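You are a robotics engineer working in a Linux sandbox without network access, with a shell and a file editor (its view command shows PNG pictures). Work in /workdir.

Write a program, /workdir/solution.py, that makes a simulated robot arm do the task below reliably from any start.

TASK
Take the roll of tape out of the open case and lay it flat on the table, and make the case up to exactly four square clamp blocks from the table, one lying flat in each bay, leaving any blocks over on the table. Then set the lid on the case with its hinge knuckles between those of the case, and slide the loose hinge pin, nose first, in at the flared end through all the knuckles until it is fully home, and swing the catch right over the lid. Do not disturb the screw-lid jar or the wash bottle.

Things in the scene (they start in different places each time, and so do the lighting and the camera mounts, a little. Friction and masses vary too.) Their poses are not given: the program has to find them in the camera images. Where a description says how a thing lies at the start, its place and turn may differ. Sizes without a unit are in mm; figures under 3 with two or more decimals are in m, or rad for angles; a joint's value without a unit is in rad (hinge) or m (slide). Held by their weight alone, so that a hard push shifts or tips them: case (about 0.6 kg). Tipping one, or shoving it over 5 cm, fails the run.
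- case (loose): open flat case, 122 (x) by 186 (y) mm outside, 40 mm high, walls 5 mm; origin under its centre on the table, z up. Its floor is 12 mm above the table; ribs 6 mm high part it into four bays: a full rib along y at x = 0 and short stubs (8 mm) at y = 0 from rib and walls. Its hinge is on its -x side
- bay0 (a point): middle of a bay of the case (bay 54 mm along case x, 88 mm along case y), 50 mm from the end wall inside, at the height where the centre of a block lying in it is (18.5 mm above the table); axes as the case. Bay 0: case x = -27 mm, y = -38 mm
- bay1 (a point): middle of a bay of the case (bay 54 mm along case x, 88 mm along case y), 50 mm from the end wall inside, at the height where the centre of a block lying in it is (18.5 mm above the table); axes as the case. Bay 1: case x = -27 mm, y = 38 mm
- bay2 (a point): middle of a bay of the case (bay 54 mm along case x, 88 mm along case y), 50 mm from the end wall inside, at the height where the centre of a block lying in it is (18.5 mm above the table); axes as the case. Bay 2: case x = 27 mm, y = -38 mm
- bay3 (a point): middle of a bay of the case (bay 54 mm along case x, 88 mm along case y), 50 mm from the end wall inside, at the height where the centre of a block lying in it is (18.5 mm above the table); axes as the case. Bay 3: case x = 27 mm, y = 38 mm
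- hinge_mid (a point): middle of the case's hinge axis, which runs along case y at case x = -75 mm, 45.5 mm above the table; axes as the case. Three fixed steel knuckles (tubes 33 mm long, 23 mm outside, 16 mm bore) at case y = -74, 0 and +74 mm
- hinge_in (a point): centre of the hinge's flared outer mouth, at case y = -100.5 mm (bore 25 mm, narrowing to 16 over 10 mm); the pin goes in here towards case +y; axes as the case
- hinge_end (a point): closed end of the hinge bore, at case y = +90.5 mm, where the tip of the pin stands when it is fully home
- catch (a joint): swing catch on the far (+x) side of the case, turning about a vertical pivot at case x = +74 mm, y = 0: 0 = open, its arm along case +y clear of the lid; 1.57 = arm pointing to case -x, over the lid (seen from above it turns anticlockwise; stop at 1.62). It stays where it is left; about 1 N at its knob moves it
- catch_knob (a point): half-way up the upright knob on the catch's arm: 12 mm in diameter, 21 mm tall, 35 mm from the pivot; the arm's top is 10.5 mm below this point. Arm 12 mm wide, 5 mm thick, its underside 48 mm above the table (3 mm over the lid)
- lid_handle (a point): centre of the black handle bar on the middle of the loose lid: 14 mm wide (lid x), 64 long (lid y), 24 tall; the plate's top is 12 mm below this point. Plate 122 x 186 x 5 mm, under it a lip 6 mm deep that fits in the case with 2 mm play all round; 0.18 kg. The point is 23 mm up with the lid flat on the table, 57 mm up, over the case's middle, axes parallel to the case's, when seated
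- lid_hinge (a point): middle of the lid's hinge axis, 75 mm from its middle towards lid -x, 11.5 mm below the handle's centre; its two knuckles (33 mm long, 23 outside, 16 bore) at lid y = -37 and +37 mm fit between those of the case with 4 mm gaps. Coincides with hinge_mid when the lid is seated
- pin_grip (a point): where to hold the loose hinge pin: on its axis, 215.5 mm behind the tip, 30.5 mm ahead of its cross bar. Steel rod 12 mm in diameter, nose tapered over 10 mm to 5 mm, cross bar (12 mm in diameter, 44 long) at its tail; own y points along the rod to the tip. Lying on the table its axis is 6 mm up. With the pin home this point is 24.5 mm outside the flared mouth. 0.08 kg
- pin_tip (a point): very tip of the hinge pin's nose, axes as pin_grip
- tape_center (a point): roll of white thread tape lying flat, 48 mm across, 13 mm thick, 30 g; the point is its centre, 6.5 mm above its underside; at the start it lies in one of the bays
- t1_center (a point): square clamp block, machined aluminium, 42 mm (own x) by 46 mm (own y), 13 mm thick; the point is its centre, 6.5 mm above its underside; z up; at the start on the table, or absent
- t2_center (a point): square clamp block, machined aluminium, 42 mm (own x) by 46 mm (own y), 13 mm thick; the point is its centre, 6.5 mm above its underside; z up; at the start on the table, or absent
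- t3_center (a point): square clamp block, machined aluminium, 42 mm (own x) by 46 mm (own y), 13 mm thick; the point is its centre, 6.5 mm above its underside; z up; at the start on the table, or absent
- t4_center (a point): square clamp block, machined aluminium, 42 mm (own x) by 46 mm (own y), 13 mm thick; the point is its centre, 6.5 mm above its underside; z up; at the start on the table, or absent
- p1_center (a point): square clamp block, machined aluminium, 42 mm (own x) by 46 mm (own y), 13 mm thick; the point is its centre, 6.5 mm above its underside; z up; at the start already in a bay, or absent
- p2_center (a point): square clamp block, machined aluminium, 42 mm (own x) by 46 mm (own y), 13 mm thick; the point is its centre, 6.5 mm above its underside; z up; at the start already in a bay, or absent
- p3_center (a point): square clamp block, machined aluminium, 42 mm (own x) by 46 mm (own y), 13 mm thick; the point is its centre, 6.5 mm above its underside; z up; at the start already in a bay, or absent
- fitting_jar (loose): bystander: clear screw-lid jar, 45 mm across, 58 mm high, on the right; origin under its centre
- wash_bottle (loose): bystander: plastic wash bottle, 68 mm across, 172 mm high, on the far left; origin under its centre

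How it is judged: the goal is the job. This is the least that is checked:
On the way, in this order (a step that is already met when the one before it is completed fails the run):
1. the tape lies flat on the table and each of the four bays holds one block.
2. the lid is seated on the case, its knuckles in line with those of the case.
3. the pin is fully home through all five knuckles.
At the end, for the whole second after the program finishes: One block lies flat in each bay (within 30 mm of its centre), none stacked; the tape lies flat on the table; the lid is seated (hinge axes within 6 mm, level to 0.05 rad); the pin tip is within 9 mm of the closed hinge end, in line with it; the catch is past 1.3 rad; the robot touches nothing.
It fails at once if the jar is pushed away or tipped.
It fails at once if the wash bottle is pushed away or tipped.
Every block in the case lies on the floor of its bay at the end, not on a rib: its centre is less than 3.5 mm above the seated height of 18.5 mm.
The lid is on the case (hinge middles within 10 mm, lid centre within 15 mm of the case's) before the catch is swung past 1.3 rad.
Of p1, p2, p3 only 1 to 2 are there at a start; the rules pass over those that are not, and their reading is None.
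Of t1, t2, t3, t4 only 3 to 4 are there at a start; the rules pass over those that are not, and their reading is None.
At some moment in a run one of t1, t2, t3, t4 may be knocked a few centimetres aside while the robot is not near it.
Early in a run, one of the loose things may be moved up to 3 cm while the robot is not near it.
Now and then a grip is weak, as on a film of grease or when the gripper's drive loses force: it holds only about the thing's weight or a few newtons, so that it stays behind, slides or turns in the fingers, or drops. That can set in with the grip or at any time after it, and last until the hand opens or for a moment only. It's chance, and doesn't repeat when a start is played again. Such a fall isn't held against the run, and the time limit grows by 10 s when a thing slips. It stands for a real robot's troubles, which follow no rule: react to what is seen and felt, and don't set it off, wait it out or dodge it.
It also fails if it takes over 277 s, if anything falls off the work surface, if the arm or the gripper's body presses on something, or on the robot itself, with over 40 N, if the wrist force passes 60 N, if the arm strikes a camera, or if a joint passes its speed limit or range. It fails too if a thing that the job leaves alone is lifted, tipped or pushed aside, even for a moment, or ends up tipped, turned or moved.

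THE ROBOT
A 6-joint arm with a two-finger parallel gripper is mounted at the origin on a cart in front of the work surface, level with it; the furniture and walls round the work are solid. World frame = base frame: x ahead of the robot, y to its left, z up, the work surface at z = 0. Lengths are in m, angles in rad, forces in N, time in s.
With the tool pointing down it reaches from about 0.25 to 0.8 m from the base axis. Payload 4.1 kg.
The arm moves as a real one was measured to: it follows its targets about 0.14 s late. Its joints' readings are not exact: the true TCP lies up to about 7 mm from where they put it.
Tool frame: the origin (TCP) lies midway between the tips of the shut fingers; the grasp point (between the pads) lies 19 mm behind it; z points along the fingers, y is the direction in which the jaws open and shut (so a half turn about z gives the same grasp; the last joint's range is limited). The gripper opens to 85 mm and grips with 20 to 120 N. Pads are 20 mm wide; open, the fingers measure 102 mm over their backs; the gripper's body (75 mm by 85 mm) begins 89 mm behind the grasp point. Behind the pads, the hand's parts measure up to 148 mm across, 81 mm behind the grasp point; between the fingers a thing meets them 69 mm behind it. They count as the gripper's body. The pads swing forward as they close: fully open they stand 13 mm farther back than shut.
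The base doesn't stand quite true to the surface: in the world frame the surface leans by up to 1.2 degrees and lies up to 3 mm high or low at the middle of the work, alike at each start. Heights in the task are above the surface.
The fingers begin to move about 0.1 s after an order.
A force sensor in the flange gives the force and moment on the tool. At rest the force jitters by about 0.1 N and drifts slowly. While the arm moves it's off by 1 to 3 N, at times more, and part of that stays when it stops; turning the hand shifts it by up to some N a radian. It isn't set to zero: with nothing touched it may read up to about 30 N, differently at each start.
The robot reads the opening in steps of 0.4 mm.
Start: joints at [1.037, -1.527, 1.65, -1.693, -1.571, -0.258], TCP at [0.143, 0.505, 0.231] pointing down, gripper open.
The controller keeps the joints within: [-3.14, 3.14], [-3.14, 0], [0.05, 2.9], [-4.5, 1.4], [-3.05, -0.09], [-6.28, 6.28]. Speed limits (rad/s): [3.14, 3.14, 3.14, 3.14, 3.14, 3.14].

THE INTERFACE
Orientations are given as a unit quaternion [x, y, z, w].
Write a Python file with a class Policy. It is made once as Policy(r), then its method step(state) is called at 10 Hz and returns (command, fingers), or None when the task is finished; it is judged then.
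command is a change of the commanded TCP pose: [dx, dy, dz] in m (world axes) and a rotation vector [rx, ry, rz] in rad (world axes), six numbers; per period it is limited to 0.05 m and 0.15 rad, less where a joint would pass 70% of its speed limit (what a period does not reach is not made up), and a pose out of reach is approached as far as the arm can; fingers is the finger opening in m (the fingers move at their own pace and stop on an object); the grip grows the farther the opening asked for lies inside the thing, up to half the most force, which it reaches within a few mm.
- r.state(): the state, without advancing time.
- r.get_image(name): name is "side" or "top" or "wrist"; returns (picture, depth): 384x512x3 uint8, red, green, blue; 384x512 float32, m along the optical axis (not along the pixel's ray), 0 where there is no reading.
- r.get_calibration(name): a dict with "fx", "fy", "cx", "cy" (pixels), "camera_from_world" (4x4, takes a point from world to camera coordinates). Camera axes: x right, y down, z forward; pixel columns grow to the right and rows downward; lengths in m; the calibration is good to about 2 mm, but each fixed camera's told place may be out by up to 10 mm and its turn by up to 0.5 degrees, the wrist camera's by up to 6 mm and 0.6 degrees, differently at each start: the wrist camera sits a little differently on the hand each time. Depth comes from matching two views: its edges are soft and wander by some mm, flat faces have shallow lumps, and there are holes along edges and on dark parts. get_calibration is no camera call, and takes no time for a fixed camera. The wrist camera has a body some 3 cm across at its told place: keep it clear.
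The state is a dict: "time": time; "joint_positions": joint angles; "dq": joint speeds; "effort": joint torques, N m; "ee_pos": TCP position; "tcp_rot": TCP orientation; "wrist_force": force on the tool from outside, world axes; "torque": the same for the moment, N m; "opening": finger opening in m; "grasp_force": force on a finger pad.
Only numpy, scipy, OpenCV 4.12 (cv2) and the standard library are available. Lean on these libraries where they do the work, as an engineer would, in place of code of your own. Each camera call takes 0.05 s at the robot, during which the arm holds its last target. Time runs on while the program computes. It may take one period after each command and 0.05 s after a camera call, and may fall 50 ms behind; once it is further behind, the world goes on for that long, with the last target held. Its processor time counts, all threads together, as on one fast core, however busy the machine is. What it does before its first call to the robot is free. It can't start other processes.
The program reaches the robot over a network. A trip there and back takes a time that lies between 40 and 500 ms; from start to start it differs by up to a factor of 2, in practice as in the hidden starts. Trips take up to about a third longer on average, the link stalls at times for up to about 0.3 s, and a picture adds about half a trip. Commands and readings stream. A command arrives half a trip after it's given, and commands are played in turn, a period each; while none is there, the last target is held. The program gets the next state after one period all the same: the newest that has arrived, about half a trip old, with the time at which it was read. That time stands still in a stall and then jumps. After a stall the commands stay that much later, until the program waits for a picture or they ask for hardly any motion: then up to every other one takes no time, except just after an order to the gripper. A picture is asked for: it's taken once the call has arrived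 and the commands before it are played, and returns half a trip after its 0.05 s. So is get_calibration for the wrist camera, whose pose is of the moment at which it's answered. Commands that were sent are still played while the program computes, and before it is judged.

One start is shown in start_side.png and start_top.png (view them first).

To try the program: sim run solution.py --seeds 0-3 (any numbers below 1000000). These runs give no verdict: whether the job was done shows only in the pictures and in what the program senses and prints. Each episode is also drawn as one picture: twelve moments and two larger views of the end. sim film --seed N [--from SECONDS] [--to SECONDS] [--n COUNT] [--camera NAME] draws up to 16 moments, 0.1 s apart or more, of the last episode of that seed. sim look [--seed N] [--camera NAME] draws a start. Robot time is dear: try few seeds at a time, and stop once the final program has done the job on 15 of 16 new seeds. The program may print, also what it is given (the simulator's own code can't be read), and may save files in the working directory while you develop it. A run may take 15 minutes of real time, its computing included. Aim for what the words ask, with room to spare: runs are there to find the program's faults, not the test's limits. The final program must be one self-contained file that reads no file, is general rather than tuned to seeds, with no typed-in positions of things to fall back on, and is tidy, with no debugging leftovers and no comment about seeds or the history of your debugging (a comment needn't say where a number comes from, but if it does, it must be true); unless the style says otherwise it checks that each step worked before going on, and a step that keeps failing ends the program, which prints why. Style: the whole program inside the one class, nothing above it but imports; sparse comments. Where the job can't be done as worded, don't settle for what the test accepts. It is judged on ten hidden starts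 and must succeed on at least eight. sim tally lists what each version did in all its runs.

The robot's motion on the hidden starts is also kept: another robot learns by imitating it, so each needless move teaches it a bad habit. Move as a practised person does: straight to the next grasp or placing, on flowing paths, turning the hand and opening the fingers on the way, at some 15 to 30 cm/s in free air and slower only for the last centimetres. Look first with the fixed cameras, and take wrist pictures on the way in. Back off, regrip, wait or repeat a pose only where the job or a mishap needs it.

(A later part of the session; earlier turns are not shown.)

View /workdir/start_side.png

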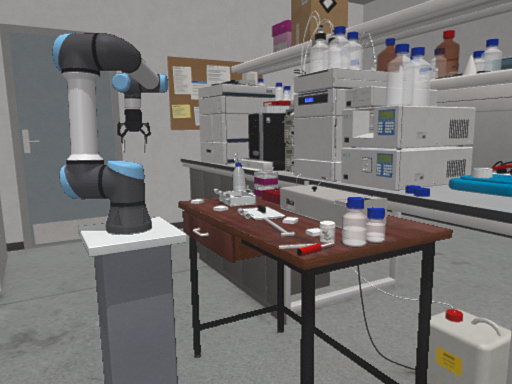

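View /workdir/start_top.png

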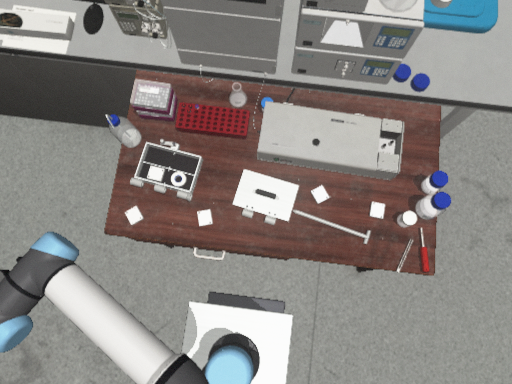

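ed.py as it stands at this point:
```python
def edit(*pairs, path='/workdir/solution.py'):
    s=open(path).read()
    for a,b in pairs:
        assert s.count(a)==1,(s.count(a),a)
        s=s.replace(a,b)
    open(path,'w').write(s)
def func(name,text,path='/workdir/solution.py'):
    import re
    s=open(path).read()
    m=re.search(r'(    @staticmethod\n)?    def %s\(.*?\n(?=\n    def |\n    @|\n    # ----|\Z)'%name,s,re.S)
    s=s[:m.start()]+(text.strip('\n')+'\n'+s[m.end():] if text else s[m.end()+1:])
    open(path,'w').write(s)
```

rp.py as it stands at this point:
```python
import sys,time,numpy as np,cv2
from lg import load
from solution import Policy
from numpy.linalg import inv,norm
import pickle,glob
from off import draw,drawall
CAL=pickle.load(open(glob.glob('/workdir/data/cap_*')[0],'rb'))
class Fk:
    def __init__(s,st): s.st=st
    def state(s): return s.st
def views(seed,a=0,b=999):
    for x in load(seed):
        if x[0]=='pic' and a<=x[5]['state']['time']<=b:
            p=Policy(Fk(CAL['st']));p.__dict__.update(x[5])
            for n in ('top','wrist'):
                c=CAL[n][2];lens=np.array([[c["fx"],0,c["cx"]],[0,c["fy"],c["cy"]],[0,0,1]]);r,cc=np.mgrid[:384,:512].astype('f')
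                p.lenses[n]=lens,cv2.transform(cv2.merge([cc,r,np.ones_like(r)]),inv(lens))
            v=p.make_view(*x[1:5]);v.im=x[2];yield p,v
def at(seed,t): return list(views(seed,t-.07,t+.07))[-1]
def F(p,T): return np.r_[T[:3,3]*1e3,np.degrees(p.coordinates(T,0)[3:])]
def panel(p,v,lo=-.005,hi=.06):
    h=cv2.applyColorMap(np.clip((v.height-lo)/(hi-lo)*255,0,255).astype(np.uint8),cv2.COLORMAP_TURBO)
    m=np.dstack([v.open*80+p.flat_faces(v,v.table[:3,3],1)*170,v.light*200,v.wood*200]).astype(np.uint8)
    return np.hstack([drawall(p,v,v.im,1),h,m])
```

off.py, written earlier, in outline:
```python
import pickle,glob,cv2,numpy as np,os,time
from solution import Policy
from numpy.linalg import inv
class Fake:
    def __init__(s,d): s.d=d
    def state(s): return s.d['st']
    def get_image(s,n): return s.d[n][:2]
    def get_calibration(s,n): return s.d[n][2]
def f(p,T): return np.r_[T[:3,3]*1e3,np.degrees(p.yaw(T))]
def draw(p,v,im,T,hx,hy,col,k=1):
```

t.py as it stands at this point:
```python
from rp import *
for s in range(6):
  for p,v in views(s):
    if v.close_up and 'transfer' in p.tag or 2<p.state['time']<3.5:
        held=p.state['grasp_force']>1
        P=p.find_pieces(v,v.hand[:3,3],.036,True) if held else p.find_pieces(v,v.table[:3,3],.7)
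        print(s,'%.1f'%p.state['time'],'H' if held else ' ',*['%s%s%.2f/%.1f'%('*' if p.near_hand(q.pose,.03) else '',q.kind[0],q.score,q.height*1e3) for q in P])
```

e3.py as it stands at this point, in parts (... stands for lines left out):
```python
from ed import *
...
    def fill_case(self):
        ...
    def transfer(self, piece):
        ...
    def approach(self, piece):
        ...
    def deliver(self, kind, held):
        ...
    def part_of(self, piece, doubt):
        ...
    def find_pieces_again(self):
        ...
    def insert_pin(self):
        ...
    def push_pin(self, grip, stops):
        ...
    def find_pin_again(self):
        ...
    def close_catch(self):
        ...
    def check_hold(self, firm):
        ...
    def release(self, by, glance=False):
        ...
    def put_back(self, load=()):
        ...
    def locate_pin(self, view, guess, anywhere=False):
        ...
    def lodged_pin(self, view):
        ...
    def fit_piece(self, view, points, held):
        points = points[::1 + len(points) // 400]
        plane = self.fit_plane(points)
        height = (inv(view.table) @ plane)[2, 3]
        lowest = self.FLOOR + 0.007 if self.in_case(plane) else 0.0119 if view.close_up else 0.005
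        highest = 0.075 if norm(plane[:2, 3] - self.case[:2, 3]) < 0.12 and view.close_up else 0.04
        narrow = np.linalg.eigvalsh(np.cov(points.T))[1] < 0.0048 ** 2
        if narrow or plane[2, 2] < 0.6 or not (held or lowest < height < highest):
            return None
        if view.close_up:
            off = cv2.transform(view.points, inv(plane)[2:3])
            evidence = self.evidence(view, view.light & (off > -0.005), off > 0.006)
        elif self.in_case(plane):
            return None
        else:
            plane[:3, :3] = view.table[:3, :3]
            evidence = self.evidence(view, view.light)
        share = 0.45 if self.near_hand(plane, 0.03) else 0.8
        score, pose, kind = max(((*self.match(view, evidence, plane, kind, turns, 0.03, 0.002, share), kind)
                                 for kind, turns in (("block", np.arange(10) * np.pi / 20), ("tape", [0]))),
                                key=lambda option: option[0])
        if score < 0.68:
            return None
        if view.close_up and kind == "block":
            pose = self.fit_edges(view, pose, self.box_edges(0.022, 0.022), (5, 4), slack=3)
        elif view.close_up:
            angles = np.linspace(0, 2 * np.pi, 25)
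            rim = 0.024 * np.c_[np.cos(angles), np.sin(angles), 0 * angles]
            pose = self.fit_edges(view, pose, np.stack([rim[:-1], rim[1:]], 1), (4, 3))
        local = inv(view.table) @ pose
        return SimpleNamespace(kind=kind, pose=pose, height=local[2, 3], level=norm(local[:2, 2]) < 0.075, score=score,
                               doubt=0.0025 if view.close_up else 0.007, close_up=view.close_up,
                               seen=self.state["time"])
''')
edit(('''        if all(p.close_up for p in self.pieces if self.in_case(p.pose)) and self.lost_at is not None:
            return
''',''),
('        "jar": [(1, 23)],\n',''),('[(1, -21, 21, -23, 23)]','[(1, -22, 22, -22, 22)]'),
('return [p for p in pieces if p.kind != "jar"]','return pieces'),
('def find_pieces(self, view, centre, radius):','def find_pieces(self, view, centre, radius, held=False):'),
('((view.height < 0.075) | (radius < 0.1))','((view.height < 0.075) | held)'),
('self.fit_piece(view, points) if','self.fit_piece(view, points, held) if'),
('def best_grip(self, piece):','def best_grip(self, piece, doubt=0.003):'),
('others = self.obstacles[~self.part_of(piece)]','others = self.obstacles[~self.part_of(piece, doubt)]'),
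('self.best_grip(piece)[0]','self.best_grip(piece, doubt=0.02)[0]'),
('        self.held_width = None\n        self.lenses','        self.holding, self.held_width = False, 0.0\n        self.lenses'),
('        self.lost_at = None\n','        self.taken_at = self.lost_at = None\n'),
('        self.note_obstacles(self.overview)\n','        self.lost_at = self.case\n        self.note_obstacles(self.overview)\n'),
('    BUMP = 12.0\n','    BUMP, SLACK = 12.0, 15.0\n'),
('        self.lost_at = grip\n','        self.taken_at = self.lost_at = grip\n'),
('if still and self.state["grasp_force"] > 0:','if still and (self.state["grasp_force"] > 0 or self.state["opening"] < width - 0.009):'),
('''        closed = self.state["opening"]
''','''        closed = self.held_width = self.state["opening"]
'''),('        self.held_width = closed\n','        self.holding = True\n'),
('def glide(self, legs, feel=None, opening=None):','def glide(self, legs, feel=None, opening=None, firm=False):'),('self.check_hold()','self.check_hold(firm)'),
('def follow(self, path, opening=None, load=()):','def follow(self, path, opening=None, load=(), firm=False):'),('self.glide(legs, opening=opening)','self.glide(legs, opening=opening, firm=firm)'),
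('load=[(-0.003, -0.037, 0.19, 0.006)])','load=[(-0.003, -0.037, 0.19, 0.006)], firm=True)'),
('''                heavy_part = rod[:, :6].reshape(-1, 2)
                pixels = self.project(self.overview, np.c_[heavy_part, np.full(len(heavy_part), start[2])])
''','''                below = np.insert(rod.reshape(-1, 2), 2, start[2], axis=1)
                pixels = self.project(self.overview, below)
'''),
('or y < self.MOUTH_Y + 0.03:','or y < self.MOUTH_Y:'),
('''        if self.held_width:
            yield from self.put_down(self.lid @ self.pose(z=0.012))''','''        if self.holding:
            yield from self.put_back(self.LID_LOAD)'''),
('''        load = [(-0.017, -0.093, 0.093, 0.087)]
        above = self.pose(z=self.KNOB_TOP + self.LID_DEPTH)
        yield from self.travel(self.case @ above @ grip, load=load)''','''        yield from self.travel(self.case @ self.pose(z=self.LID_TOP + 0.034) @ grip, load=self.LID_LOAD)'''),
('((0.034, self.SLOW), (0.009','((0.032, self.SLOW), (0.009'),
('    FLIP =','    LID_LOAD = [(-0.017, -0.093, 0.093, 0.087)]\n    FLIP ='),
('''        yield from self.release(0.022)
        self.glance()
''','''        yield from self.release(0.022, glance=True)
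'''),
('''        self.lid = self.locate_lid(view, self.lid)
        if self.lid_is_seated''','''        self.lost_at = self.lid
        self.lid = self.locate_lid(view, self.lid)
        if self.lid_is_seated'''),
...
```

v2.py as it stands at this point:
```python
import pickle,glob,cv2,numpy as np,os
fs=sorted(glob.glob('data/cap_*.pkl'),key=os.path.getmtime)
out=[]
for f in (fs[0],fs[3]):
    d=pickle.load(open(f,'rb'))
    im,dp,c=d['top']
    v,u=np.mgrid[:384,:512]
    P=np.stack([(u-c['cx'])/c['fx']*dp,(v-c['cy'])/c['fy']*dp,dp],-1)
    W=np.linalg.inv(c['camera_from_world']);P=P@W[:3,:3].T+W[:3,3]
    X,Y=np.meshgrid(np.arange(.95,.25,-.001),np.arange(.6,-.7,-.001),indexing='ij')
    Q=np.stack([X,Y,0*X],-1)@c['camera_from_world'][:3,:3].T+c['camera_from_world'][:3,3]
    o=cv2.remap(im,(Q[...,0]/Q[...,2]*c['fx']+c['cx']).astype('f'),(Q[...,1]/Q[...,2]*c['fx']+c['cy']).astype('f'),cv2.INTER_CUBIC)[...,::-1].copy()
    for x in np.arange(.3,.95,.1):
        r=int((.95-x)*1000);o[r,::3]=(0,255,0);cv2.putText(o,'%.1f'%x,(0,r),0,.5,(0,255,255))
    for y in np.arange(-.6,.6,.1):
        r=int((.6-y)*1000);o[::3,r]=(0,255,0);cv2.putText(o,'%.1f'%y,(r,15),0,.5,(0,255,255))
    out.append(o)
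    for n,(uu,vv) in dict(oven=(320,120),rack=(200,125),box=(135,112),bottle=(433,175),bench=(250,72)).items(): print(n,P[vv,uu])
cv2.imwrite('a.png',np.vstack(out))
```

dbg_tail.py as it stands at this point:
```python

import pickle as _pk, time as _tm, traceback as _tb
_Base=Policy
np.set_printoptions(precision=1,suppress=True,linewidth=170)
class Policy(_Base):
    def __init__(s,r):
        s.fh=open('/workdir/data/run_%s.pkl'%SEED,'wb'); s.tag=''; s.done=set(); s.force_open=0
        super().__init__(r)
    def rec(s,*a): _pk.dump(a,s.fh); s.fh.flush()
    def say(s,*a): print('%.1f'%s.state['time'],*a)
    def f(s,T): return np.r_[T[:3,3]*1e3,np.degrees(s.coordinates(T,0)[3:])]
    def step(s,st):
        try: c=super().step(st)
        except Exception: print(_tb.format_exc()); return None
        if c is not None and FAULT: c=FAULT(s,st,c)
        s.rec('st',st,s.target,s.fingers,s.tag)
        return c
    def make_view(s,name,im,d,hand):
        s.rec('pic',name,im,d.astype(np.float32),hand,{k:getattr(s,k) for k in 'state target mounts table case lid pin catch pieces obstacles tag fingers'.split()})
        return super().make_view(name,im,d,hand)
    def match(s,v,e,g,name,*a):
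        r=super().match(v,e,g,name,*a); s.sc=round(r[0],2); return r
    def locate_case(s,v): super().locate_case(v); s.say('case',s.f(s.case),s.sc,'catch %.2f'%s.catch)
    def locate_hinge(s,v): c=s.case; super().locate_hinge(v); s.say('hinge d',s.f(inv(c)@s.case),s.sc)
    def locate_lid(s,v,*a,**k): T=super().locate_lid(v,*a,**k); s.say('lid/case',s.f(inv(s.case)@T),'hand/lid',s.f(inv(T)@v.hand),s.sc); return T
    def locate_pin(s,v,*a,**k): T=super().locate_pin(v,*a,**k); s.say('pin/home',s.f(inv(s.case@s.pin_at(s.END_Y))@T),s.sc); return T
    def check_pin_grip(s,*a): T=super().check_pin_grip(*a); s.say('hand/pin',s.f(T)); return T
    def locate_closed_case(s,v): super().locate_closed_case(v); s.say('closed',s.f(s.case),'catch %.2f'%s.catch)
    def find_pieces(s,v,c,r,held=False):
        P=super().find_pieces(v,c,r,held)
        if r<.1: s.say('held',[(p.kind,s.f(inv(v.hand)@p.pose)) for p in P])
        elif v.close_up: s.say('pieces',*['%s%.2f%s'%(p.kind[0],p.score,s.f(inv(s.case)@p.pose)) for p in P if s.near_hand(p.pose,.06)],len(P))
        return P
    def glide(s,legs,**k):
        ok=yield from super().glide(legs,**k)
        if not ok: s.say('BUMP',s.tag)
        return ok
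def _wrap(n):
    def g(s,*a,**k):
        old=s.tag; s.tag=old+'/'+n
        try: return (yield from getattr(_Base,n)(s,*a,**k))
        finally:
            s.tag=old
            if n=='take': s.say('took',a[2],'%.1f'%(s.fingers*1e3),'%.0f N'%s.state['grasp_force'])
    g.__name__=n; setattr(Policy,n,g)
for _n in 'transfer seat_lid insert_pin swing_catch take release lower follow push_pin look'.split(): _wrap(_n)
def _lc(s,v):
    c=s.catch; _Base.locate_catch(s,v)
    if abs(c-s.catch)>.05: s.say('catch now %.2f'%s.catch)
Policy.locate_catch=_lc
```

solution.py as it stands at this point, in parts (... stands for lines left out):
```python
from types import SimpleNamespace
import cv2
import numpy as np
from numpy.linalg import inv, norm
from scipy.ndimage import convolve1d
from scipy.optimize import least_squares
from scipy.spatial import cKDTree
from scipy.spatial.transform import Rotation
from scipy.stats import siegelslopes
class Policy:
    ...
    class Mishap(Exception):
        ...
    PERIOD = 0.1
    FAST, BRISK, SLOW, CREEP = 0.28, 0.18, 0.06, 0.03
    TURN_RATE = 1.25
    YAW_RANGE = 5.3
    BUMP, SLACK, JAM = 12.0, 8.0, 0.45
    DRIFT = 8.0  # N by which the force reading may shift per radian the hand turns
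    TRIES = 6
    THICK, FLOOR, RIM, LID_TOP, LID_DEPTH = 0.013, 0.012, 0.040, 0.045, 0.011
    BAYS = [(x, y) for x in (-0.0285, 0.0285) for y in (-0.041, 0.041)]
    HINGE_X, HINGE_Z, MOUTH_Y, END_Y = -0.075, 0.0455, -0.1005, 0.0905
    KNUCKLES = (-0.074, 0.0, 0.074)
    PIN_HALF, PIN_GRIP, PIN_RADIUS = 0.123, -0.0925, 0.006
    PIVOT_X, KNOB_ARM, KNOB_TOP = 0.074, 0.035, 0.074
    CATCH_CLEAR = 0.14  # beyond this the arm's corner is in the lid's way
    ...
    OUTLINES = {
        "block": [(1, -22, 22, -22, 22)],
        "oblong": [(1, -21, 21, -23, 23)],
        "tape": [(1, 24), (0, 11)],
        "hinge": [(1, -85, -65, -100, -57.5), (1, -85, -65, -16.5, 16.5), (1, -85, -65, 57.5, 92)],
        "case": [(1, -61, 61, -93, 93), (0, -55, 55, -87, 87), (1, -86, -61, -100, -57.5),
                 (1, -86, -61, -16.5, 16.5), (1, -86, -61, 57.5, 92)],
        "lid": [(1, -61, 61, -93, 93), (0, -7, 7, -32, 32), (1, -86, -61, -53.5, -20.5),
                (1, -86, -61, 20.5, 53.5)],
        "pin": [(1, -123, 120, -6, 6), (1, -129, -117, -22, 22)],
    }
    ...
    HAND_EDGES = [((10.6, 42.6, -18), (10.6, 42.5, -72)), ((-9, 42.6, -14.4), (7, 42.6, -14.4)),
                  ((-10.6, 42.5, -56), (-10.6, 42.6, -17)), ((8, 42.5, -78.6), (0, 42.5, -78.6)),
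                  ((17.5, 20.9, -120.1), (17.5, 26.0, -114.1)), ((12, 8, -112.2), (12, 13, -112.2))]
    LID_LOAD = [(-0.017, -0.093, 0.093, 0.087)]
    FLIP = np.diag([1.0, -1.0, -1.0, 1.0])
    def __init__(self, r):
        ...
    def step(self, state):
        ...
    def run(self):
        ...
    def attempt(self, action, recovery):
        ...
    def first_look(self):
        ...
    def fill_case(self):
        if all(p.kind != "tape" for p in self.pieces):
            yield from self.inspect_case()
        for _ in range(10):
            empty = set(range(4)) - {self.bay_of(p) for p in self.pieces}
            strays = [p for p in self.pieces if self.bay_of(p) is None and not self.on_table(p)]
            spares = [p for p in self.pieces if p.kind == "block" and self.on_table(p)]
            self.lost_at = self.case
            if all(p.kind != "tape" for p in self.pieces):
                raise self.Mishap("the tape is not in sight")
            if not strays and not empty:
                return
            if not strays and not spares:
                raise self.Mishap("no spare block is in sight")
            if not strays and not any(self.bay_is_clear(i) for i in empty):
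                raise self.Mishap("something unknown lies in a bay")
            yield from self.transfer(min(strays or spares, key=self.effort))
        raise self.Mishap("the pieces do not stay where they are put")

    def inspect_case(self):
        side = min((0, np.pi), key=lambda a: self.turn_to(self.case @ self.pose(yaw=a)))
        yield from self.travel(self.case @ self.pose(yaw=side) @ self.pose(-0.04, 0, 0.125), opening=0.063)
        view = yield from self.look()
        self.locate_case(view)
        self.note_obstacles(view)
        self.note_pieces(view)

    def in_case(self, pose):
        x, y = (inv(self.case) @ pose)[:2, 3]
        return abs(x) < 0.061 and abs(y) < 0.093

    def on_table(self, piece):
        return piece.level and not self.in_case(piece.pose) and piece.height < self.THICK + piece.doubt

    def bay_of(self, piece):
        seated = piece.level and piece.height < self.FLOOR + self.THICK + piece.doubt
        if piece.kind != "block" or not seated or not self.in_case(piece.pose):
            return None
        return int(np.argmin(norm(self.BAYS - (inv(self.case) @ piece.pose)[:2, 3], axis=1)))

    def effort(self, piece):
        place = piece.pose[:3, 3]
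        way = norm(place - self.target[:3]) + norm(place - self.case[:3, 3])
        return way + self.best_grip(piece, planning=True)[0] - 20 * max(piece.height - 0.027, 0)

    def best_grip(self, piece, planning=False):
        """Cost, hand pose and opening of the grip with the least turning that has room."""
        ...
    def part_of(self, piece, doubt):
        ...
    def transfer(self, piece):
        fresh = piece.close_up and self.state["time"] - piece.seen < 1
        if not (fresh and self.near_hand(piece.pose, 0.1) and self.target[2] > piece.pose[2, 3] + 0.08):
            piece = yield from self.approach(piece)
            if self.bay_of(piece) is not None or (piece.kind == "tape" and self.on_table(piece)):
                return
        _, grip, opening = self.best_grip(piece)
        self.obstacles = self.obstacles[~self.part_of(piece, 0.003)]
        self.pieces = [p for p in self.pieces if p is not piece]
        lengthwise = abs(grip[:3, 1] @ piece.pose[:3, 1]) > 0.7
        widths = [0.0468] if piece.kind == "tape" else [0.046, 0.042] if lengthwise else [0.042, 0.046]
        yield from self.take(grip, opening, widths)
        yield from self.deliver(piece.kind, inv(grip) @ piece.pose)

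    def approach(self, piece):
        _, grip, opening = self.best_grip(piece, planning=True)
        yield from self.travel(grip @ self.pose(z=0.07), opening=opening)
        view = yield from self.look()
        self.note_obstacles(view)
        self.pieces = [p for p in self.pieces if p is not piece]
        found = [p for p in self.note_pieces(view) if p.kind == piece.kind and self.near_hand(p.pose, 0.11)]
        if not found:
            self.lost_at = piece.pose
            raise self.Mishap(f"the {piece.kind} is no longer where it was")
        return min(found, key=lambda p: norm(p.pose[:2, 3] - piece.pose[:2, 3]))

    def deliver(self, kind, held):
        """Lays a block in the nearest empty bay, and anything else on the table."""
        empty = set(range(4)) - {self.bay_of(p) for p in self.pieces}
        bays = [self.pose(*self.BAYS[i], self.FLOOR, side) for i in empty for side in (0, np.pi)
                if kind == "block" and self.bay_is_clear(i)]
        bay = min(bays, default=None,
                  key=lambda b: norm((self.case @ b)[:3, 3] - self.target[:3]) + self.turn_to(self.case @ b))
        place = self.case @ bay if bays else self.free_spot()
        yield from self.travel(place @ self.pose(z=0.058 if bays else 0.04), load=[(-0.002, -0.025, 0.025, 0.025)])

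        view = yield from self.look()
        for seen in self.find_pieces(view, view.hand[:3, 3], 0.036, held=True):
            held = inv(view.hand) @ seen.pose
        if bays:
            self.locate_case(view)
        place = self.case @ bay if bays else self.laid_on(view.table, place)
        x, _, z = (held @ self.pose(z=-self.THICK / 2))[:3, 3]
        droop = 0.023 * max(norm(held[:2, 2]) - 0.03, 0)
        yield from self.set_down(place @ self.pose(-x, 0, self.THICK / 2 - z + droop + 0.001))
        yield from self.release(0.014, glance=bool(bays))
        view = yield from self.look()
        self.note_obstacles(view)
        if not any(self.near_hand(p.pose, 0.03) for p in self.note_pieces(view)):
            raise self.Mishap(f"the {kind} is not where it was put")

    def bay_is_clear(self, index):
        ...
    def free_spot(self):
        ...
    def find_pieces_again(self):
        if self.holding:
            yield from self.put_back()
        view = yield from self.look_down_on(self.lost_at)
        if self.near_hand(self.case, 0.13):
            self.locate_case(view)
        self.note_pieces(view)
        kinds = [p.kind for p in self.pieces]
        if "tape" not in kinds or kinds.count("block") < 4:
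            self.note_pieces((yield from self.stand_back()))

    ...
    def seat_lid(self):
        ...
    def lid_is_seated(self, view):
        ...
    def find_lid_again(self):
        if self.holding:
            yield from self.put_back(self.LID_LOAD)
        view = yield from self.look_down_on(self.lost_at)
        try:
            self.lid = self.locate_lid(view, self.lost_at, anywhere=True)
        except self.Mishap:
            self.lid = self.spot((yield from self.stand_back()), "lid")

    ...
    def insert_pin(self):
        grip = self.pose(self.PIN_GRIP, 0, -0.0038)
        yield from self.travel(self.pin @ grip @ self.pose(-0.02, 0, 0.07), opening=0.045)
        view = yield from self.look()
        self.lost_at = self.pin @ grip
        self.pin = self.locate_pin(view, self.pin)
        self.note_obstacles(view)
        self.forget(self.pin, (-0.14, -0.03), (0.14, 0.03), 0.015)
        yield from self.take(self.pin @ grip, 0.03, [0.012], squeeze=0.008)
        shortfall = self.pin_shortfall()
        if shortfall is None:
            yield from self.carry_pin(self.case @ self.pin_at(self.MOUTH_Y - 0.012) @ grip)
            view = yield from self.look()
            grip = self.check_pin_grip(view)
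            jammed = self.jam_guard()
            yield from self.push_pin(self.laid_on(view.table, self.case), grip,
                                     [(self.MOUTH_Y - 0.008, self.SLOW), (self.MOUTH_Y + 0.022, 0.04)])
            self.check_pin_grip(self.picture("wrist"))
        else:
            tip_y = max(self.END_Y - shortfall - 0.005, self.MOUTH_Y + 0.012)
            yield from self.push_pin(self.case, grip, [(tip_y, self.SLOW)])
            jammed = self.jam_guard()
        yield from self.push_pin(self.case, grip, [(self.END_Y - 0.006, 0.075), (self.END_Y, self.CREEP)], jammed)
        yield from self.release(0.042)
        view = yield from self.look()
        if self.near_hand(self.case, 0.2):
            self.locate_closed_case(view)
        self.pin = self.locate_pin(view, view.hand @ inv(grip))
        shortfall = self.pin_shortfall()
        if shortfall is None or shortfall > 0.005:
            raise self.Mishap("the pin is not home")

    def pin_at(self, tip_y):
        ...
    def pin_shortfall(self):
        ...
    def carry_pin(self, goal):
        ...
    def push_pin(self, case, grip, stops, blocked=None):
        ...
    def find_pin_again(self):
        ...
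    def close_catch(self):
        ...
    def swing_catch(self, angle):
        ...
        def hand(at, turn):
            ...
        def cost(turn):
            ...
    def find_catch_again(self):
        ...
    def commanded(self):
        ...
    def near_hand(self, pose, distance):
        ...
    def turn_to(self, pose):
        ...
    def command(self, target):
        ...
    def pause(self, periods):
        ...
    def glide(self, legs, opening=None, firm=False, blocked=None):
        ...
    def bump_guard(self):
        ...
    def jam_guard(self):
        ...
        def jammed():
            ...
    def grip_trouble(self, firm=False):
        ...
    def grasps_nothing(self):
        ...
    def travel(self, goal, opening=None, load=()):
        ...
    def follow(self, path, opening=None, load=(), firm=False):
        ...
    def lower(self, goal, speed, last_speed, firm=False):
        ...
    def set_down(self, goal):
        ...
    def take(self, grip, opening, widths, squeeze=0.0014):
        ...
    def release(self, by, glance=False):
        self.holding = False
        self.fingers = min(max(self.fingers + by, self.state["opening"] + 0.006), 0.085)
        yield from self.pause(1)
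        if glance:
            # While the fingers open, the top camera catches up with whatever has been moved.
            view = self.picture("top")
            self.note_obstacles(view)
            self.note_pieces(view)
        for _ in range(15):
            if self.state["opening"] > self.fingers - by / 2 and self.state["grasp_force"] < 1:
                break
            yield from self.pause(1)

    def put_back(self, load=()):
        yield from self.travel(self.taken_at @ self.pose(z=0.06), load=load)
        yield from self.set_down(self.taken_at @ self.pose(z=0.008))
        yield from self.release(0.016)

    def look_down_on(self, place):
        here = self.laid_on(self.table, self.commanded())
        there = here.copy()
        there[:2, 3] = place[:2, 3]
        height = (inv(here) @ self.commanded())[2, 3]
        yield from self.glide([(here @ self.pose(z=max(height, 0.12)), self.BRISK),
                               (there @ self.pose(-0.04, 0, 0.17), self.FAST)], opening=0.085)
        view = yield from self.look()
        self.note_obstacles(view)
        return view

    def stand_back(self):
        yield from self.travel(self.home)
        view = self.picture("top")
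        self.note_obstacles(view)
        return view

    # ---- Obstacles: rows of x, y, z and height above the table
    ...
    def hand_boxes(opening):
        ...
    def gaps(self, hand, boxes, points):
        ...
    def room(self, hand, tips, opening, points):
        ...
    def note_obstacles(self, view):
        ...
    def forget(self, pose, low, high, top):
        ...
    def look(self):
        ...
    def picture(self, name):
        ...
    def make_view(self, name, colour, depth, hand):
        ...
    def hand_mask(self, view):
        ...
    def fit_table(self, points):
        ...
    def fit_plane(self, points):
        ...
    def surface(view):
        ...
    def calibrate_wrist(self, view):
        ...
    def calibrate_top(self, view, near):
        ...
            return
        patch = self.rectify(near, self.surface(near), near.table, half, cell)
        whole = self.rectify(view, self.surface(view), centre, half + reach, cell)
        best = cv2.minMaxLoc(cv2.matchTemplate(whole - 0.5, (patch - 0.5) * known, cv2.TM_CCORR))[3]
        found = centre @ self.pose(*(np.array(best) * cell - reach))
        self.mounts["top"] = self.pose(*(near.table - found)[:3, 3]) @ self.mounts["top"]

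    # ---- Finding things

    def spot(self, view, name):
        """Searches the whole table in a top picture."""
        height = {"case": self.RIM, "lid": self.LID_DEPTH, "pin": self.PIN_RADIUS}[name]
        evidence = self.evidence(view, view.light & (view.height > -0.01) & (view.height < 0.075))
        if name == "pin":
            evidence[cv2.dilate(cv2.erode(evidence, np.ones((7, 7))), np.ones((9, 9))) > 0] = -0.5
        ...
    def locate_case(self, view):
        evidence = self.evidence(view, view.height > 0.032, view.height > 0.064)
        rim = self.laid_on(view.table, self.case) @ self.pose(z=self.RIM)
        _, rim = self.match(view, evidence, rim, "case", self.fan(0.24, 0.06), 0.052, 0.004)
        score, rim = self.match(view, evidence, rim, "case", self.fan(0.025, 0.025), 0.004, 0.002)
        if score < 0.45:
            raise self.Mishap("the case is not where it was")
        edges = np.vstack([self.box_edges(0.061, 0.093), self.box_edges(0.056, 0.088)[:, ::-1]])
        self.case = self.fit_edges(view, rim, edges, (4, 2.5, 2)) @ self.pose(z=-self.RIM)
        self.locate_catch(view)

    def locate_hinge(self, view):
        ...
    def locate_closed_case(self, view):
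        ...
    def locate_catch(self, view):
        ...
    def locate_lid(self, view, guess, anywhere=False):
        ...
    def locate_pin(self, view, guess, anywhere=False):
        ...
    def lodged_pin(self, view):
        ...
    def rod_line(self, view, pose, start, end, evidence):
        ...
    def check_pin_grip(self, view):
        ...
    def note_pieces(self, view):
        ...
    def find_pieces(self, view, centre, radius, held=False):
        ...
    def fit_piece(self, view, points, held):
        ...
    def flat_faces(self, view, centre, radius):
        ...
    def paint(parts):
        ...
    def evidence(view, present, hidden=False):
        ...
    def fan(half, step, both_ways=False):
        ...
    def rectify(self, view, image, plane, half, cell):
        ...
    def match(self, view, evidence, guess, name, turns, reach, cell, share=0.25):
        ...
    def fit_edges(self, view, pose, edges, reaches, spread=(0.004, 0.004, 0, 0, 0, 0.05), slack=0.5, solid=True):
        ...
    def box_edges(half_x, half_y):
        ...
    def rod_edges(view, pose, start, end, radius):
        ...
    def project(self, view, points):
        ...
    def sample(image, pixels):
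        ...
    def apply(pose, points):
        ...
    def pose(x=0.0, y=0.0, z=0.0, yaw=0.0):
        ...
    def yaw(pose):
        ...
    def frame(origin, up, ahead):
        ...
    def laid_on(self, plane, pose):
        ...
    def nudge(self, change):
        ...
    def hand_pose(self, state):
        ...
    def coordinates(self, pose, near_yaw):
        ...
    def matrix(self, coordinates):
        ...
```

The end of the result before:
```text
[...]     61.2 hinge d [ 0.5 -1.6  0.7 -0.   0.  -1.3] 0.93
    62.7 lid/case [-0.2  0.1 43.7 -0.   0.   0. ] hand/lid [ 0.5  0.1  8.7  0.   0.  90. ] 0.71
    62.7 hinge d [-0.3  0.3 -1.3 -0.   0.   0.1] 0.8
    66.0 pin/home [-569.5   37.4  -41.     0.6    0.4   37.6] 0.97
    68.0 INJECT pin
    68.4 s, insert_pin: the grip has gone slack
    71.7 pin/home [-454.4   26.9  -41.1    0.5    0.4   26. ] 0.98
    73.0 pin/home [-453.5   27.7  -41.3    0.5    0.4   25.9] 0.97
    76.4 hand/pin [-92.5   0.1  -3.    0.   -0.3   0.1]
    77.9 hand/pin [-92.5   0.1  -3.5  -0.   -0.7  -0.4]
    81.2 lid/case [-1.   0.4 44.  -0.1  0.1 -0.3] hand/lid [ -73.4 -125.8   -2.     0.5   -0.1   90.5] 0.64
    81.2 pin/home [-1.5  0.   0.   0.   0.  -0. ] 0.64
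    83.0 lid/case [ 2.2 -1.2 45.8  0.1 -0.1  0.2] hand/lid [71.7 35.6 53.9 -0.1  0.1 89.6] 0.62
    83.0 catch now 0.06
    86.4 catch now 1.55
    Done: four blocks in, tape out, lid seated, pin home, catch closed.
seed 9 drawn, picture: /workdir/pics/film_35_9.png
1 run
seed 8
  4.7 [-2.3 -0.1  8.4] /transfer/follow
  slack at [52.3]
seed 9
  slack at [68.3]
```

```bash
cd /workdir; cat > e8.py <<'E'
from ed import *
func('look','''
    def look(self, within=0.004):
        """A wrist picture, taken as the hand runs out the last of its way."""
        for _ in range(6):
            behind = self.coordinates(self.hand_pose(self.state), self.target[5]) - self.target
            if norm(behind[:3]) < within and norm(behind[3:]) < 4 * within:
                break
            yield from self.pause(1)
        began = self.state["time"]
        view = self.picture("wrist")
        if self.state["time"] - began > 0.27 and norm(behind[:3]) > 0.0015:
            # The link stalled, so where the moving hand was at the shutter is unknown.
            view = self.picture("wrist")
        self.table = view.table
        trouble = self.grip_trouble()
        if trouble:
            raise self.Mishap(trouble)
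        return view

    def glance(self):
        """Catches up, through the top camera, with whatever has been moved."""
        view = self.picture("top")
        self.note_obstacles(view)
        self.note_pieces(view)
        self.lid, self.pin = self.track(view, "lid", self.lid), self.track(view, "pin", self.pin)
''')
func('spot','''
    def top_evidence(self, view, name):
        evidence = self.evidence(view, view.light & (view.height > -0.01) & (view.height < 0.075))
        if name == "pin":
            broad = cv2.dilate(cv2.erode(evidence, np.ones((7, 7))), np.ones((9, 9))) > 0
            evidence[broad] = -0.5
        return evidence

    def spot(self, view, name):
        """Searches the whole table in a top picture."""
        height = {"case": self.RIM, "lid": self.LID_DEPTH, "pin": self.PIN_RADIUS}[name]
        evidence = self.top_evidence(view, name)
        _, pose = self.match(view, evidence, view.table @ self.pose(z=height), name,
                             self.fan(np.pi, 0.07 if name == "pin" else 0.14), (0.28, 0.52), 0.006)
        score, pose = self.match(view, evidence, pose, name, self.fan(0.12, 0.03, both_ways=True), 0.016, 0.002)
        if score < 0.45:
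            raise self.Mishap(f"the {name} is not in sight")
        return pose @ self.pose(z=-height) if name == "case" else pose

    def track(self, view, name, known):
        score, pose = self.match(view, self.top_evidence(view, name), known, name, self.fan(0.3, 0.06), 0.044, 0.004, 1)
        return pose if score > 0.65 else known
''')
func('look_down_on','''
    def look_down_on(self, place):
        here = self.laid_on(self.table, self.commanded())
        there = here.copy()
        there[:2, 3] = place[:2, 3]
        height = max((inv(here) @ self.commanded())[2, 3], 0.12)
        ends = [self.coordinates(end, self.target[5])
                for end in (here @ self.pose(z=height), there @ self.pose(-0.04, 0, 0.175))]
        yield from self.follow(np.linspace(*ends, 5), opening=0.085)
        view = yield from self.look()
        self.note_obstacles(view)
        return view
''')
func('inspect_case','''
    def inspect_case(self):
        side = min((0, np.pi), key=lambda a: self.turn_to(self.case @ self.pose(yaw=a)))
        yield from self.travel(self.case @ self.pose(yaw=side) @ self.pose(-0.04, 0, 0.125), opening=0.063)
        view = yield from self.look()
        found = self.locate_case(view)
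        shift = (found - self.case)[:3, 3]
        if norm(shift) < 0.02:
            self.shift_top_camera(self.pose(*shift))
        self.follow_case(view, found)
        self.note_obstacles(view)
        self.note_pieces(view)

    def follow_case(self, view, found):
        for piece in self.pieces:
            if self.in_case(piece.pose):
                piece.pose = found @ inv(self.case) @ piece.pose
        local = self.apply(inv(self.case), self.obstacles[:, :3])
        inside = (np.abs(local[:, :2]) < (0.09, 0.104)).all(1)
        self.obstacles[inside, :3] = self.apply(found, local[inside])
        self.case = found
        self.locate_catch(view)
''')
edit(('''        self.case = self.fit_edges(view, rim, edges, (4, 2.5, 2)) @ self.pose(z=-self.RIM)
        self.locate_catch(view)
''','''        return self.fit_edges(view, rim, edges, (4, 2.5, 2)) @ self.pose(z=-self.RIM)
'''),
('''        if bays:
            self.locate_case(view)''','''        if bays:
            self.follow_case(view, self.locate_case(view))'''),
('''0.13):
            self.locate_case(view)''','''0.13):
            self.follow_case(view, self.locate_case(view))'''),
('''            # While the fingers open, the top camera catches up with whatever has been moved.
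            view = self.picture("top")
            self.note_obstacles(view)
            self.note_pieces(view)
''','''            self.glance()
'''),
('''    # ---- Finding things
''','''    def shift_top_camera(self, shift):
        """Moves the top camera together with all that was seen through it."""
        self.mounts["top"] = self.overview.camera = shift @ self.mounts["top"]
        self.case, self.lid, self.pin = shift @ self.case, shift @ self.lid, shift @ self.pin
        self.obstacles[:, :3] = self.apply(shift, self.obstacles[:, :3])
        for piece in self.pieces:
            piece.pose = shift @ piece.pose

    # ---- Finding things
'''),
('z=0.058 if bays','z=0.07 if bays'),
('''        view = yield from self.look()
        for seen in''','''        view = yield from self.look(within=0.01)
        for seen in'''),
('''opening=opening)
        view = yield from self.look()''','''opening=opening)
        view = yield from self.look(within=0.008)'''),
('grip, 0.03, [0.012], squeeze','grip, 0.026, [0.012], squeeze'),
('''        _, grip, opening = self.best_grip(piece)
''','''        cost, grip, opening = self.best_grip(piece)
        if cost > 0.8:
            self.lost_at = piece.pose
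            raise self.Mishap(f"there is no room to grip the {piece.kind}")
'''),
)
E
python3 e8.py; sed -i "s/def locate_case(s,v): super().locate_case(v);/def follow_case(s,v,T): super().follow_case(v,T);/; s/'%s%.2f%s'%(p.kind\[0\],p.score,/'%s%s'%(p.kind[0],/" dbg_tail.py
cat > t.py <<'E'
from rp import *
from off import Fake
import os
for fn in sorted(glob.glob('data/cap_*.pkl'),key=os.path.getmtime):
    p=Policy(Fake(pickle.load(open(fn,'rb'))));sc=[];m=p.match
    def mm(*a):
        r=m(*a)
        if a[5]==.016: sc.append(round(float(r[0]),2))
        return r
    p.match=mm;p.first_look();tall=p.obstacles[p.obstacles[:,3]>.085]
    b=min(p.room(p.case@p.pose(*B,.013),.015,.063,tall) for B in p.BAYS)
    c=max(min(p.room(p.case@p.pose(.074,yaw=at)@p.pose(0,.035,.06,t),.06,.03,tall) for at in (0,.5,1,1.57)) for t in np.arange(16)*np.pi/8)
    p.forget(p.pin,(-.14,-.012),(.14,.012),.015);p.forget(p.pin,(-.14,-.03),(-.11,.03),.015)
    print(np.array([b,c,p.room(p.pin@p.pose(p.PIN_GRIP),.002,.03,p.obstacles),p.room(p.lid@p.pose(yaw=1.57),.017,.036,tall)])*1e3,[round(float(p.best_grip(q,True)[0]),2) for q in p.pieces],sc)
import copy
for s in range(10):
  for p,v in views(s):
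    if v.close_up and 'transfer' in p.tag:
        held=p.state['grasp_force']>1;o=[]
        for mode in (0,1):
            if mode:
                fe=p.fit_edges;ev=p.evidence;last={}
                def e2(*a): last['e']=ev(*a);return last['e']
                def f2(v,*a,**k): w=copy.copy(v);w.grey=cv2.GaussianBlur(last['e'],(5,5),1)*200;return fe(w,*a,**k)
                p.evidence=e2;p.fit_edges=f2
            P=p.find_pieces(v,v.hand[:3,3],.036,True) if held else p.find_pieces(v,v.table[:3,3],.7)
            o+=[F(p,inv(v.hand)@q.pose)[[0,1,5]] for q in P if q.kind=='block' and p.near_hand(q.pose,.03)]
        if o and (held or s>6): print(s,'%.1f'%p.state['time'],'H' if held else ' ',*o)
E
python3 t.py
```

```text
[992.   79.9   1.   17.3] [0.06, 0.15, 0.1, 0.13] [0.83, 0.95, 0.92]
[  5.6  22.2  55.2 992. ] [0.04, 0.08, 0.01, 0.06] [0.76, 0.96, 0.95]
[ 56.8 992.  -15.3 992. ] [0.05, 0.04, 0.08] [0.82, 0.96, 0.93]
[992.   48.4  26.3 992. ] [0.52, 0.07, 0.07, 0.03] [0.82, 0.96, 0.92]
[ 11.4  24.   16.3 992. ] [0.09, 0.07, 0.12] [0.83, 0.96, 0.92]
[ 18.5  18.5 -10.    4.2] [0.04, 0.07, 0.05, 0.76] [0.85, 0.95, 0.9]
[82.  62.2  5.3 19.2] [0.11, 0.15, 0.04] [0.77, 0.96, 0.95]
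[ 36.8  63.7  -3.7 992. ] [0.06, 0.04, 0.13] [0.81, 0.97, 0.88]
[992.  992.   22.4  41.7] [0.1, 0.04, 0.11, 0.07] [0.84, 0.94, 0.97]
[35.1 47.3  3.5 37.3] [0.03, 0.1, 0.15, 0.0] [0.81, 0.95, 0.94]
[ 58.5  69.1   4.8 992. ] [0.07, 0.02, 0.6] [0.84, 0.95, 0.87]
[992.   76.   35.7  26.3] [0.0, 0.06, 0.15] [0.82, 0.95, 0.96]
[  7.1  13.3  17.7 992. ] [0.07, 0.09, 0.03] [0.81, 0.96, 0.96]
[992.   74.3  34.3 992. ] [0.03, 0.14, 0.11, 0.07] [0.83, 0.95, 0.9]
[992.   53.4  40.3 992. ] [0.03, 0.1, 0.07] [0.8, 0.97, 0.93]
[ 45.8  46.4   8.4 992. ] [0.13, 0.07, 0.07, 0.15] [0.88, 0.97, 0.94]
[23.4 36.   0.  39.9] [0.07, 0.05, 0.11, 0.01] [0.84, 0.97, 0.93]
[992.   71.1   4.6 992. ] [0.02, 0.04, 0.11] [0.79, 0.97, 0.79]
0 13.1 H [-2.1  0.9 88.1] [-0.5  1.2 89.3]
0 20.6 H [ 0.2  4.1 97.4] [-0.4  0.7 89.7]
1 14.7 H [ 1.7 -0.4  0.1] [-0.2 -0.6  0.1]
1 21.0 H [-0.5 -0.  -0.1] [ 0.3 -0.2  0.4]
1 29.4 H [ 0.   0.  -0.1] [0.8 0.7 0.4]
2 13.7 H [  -0.5    0.1 -179.6] [   0.7   -0.7 -179.3]
2 20.7 H [ -0.2   0.1 179.8] [   0.4   -0.8 -179.8]
3 12.4 H [ 1.1 -0.   0. ] [-0.4 -0.1 -0.2]
3 18.5 H [ 1.   0.2 -0.8] [-0.1  0.1  0.1]
3 26.6 H [ 2.   0.  -0.2] [ 0.2 -0.4 -0.2]
4 14.1 H [-0.9  0.2 89.9] [ 0.2  0.9 90. ]
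4 25.1 H [-0.2  0.4 89.4] [ 0.9  1.2 90. ]
5 12.8 H [ 0.1 -0.4 90.4] [ 1.1 -0.6 89.9]
5 18.9 H [-0.5 -0.1 90. ] [ 0.5  1.9 88.1]
5 29.1 H [ 0.1 -0.4 90.8] [ 1.  -0.7 90.3]
6 28.6 H [ 1.1 -4.3 89.9] [ 2.1 -1.3 90.8]
6 37.9 H [-0.2 -0.2 90.4] [ 0.8 -0.7 89.3]
7 10.0   [ -1.5  -1.8 175.3] [ -0.8  -1.8 174.7]
7 19.0 H [ -0.  -0. 180.] [  -1.1    1.2 -179.6]
7 20.5   [-0.2 -0.  -0.1] [-1.6 -0.3  0.4]
7 22.4   [-3.1 -0.4  0.8] [-2.5 -0.7  1.1]
7 25.7 H [  2.2   0.  179.8] [  0.6  -0.4 179.1]
7 27.2   [  1.7  -0.1 179.9] [  0.2  -0.3 179.6]
8 9.0   [  1.  -10.5  89.3] [  1.5 -10.8  89.9]
8 12.4   [ 4.4 -6.3  2.8] [ 5.1 -6.6  3.7]
8 15.3   [-2.1 -0.1 90.2] [-1.7 -0.4 89.9]
8 18.6 H [-0.4  0.2 89.7] [ 0.5 -1.4 90.2]
8 20.0   [-0.5 -0.  90. ] [ 0.  -0.1 90.7]
8 22.3   [ -2.9 -11.9  88. ] [ -2.4 -11.8  88.3]
8 30.8 H [ 1.6  1.6 87.1] [-0.1  1.3 92.3]
8 32.2   [-1.1 -0.1 92.9] [-0.5  0.  92.6]
9 13.4   [-1.6 -2.5  0.2] [-1.1 -2.5  0.6]
9 19.1   [ 1.7  0.9 89.8] [ 2.3  0.6 89.1]
9 21.9 H [ 0.8  0.  90. ] [ 1.4 -1.6 90.4]
9 23.4   [-0.2 -0.2 89.7] [-0.1 -0.2 89.7]
9 26.1   [  2.9 -16.4  92.9] [  3.4 -16.4  93.3]
9 35.5 H [-2.5 -0.2 -0.1] [-1.6 -0.3  0.3]
9 37.1   [-2.5 -0.1  0.1] [-1.7 -0.3  0.2]
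9 39.9   [  8.  -13.7  90.9] [  8.3 -13.6  91. ]
9 44.6 H [-0.1 -0.1 89.9] [ 1.  -1.3 90.3]
9 46.1   [-0.2 -0.1 90.1] [-0.3 -0.2 89.8]
```

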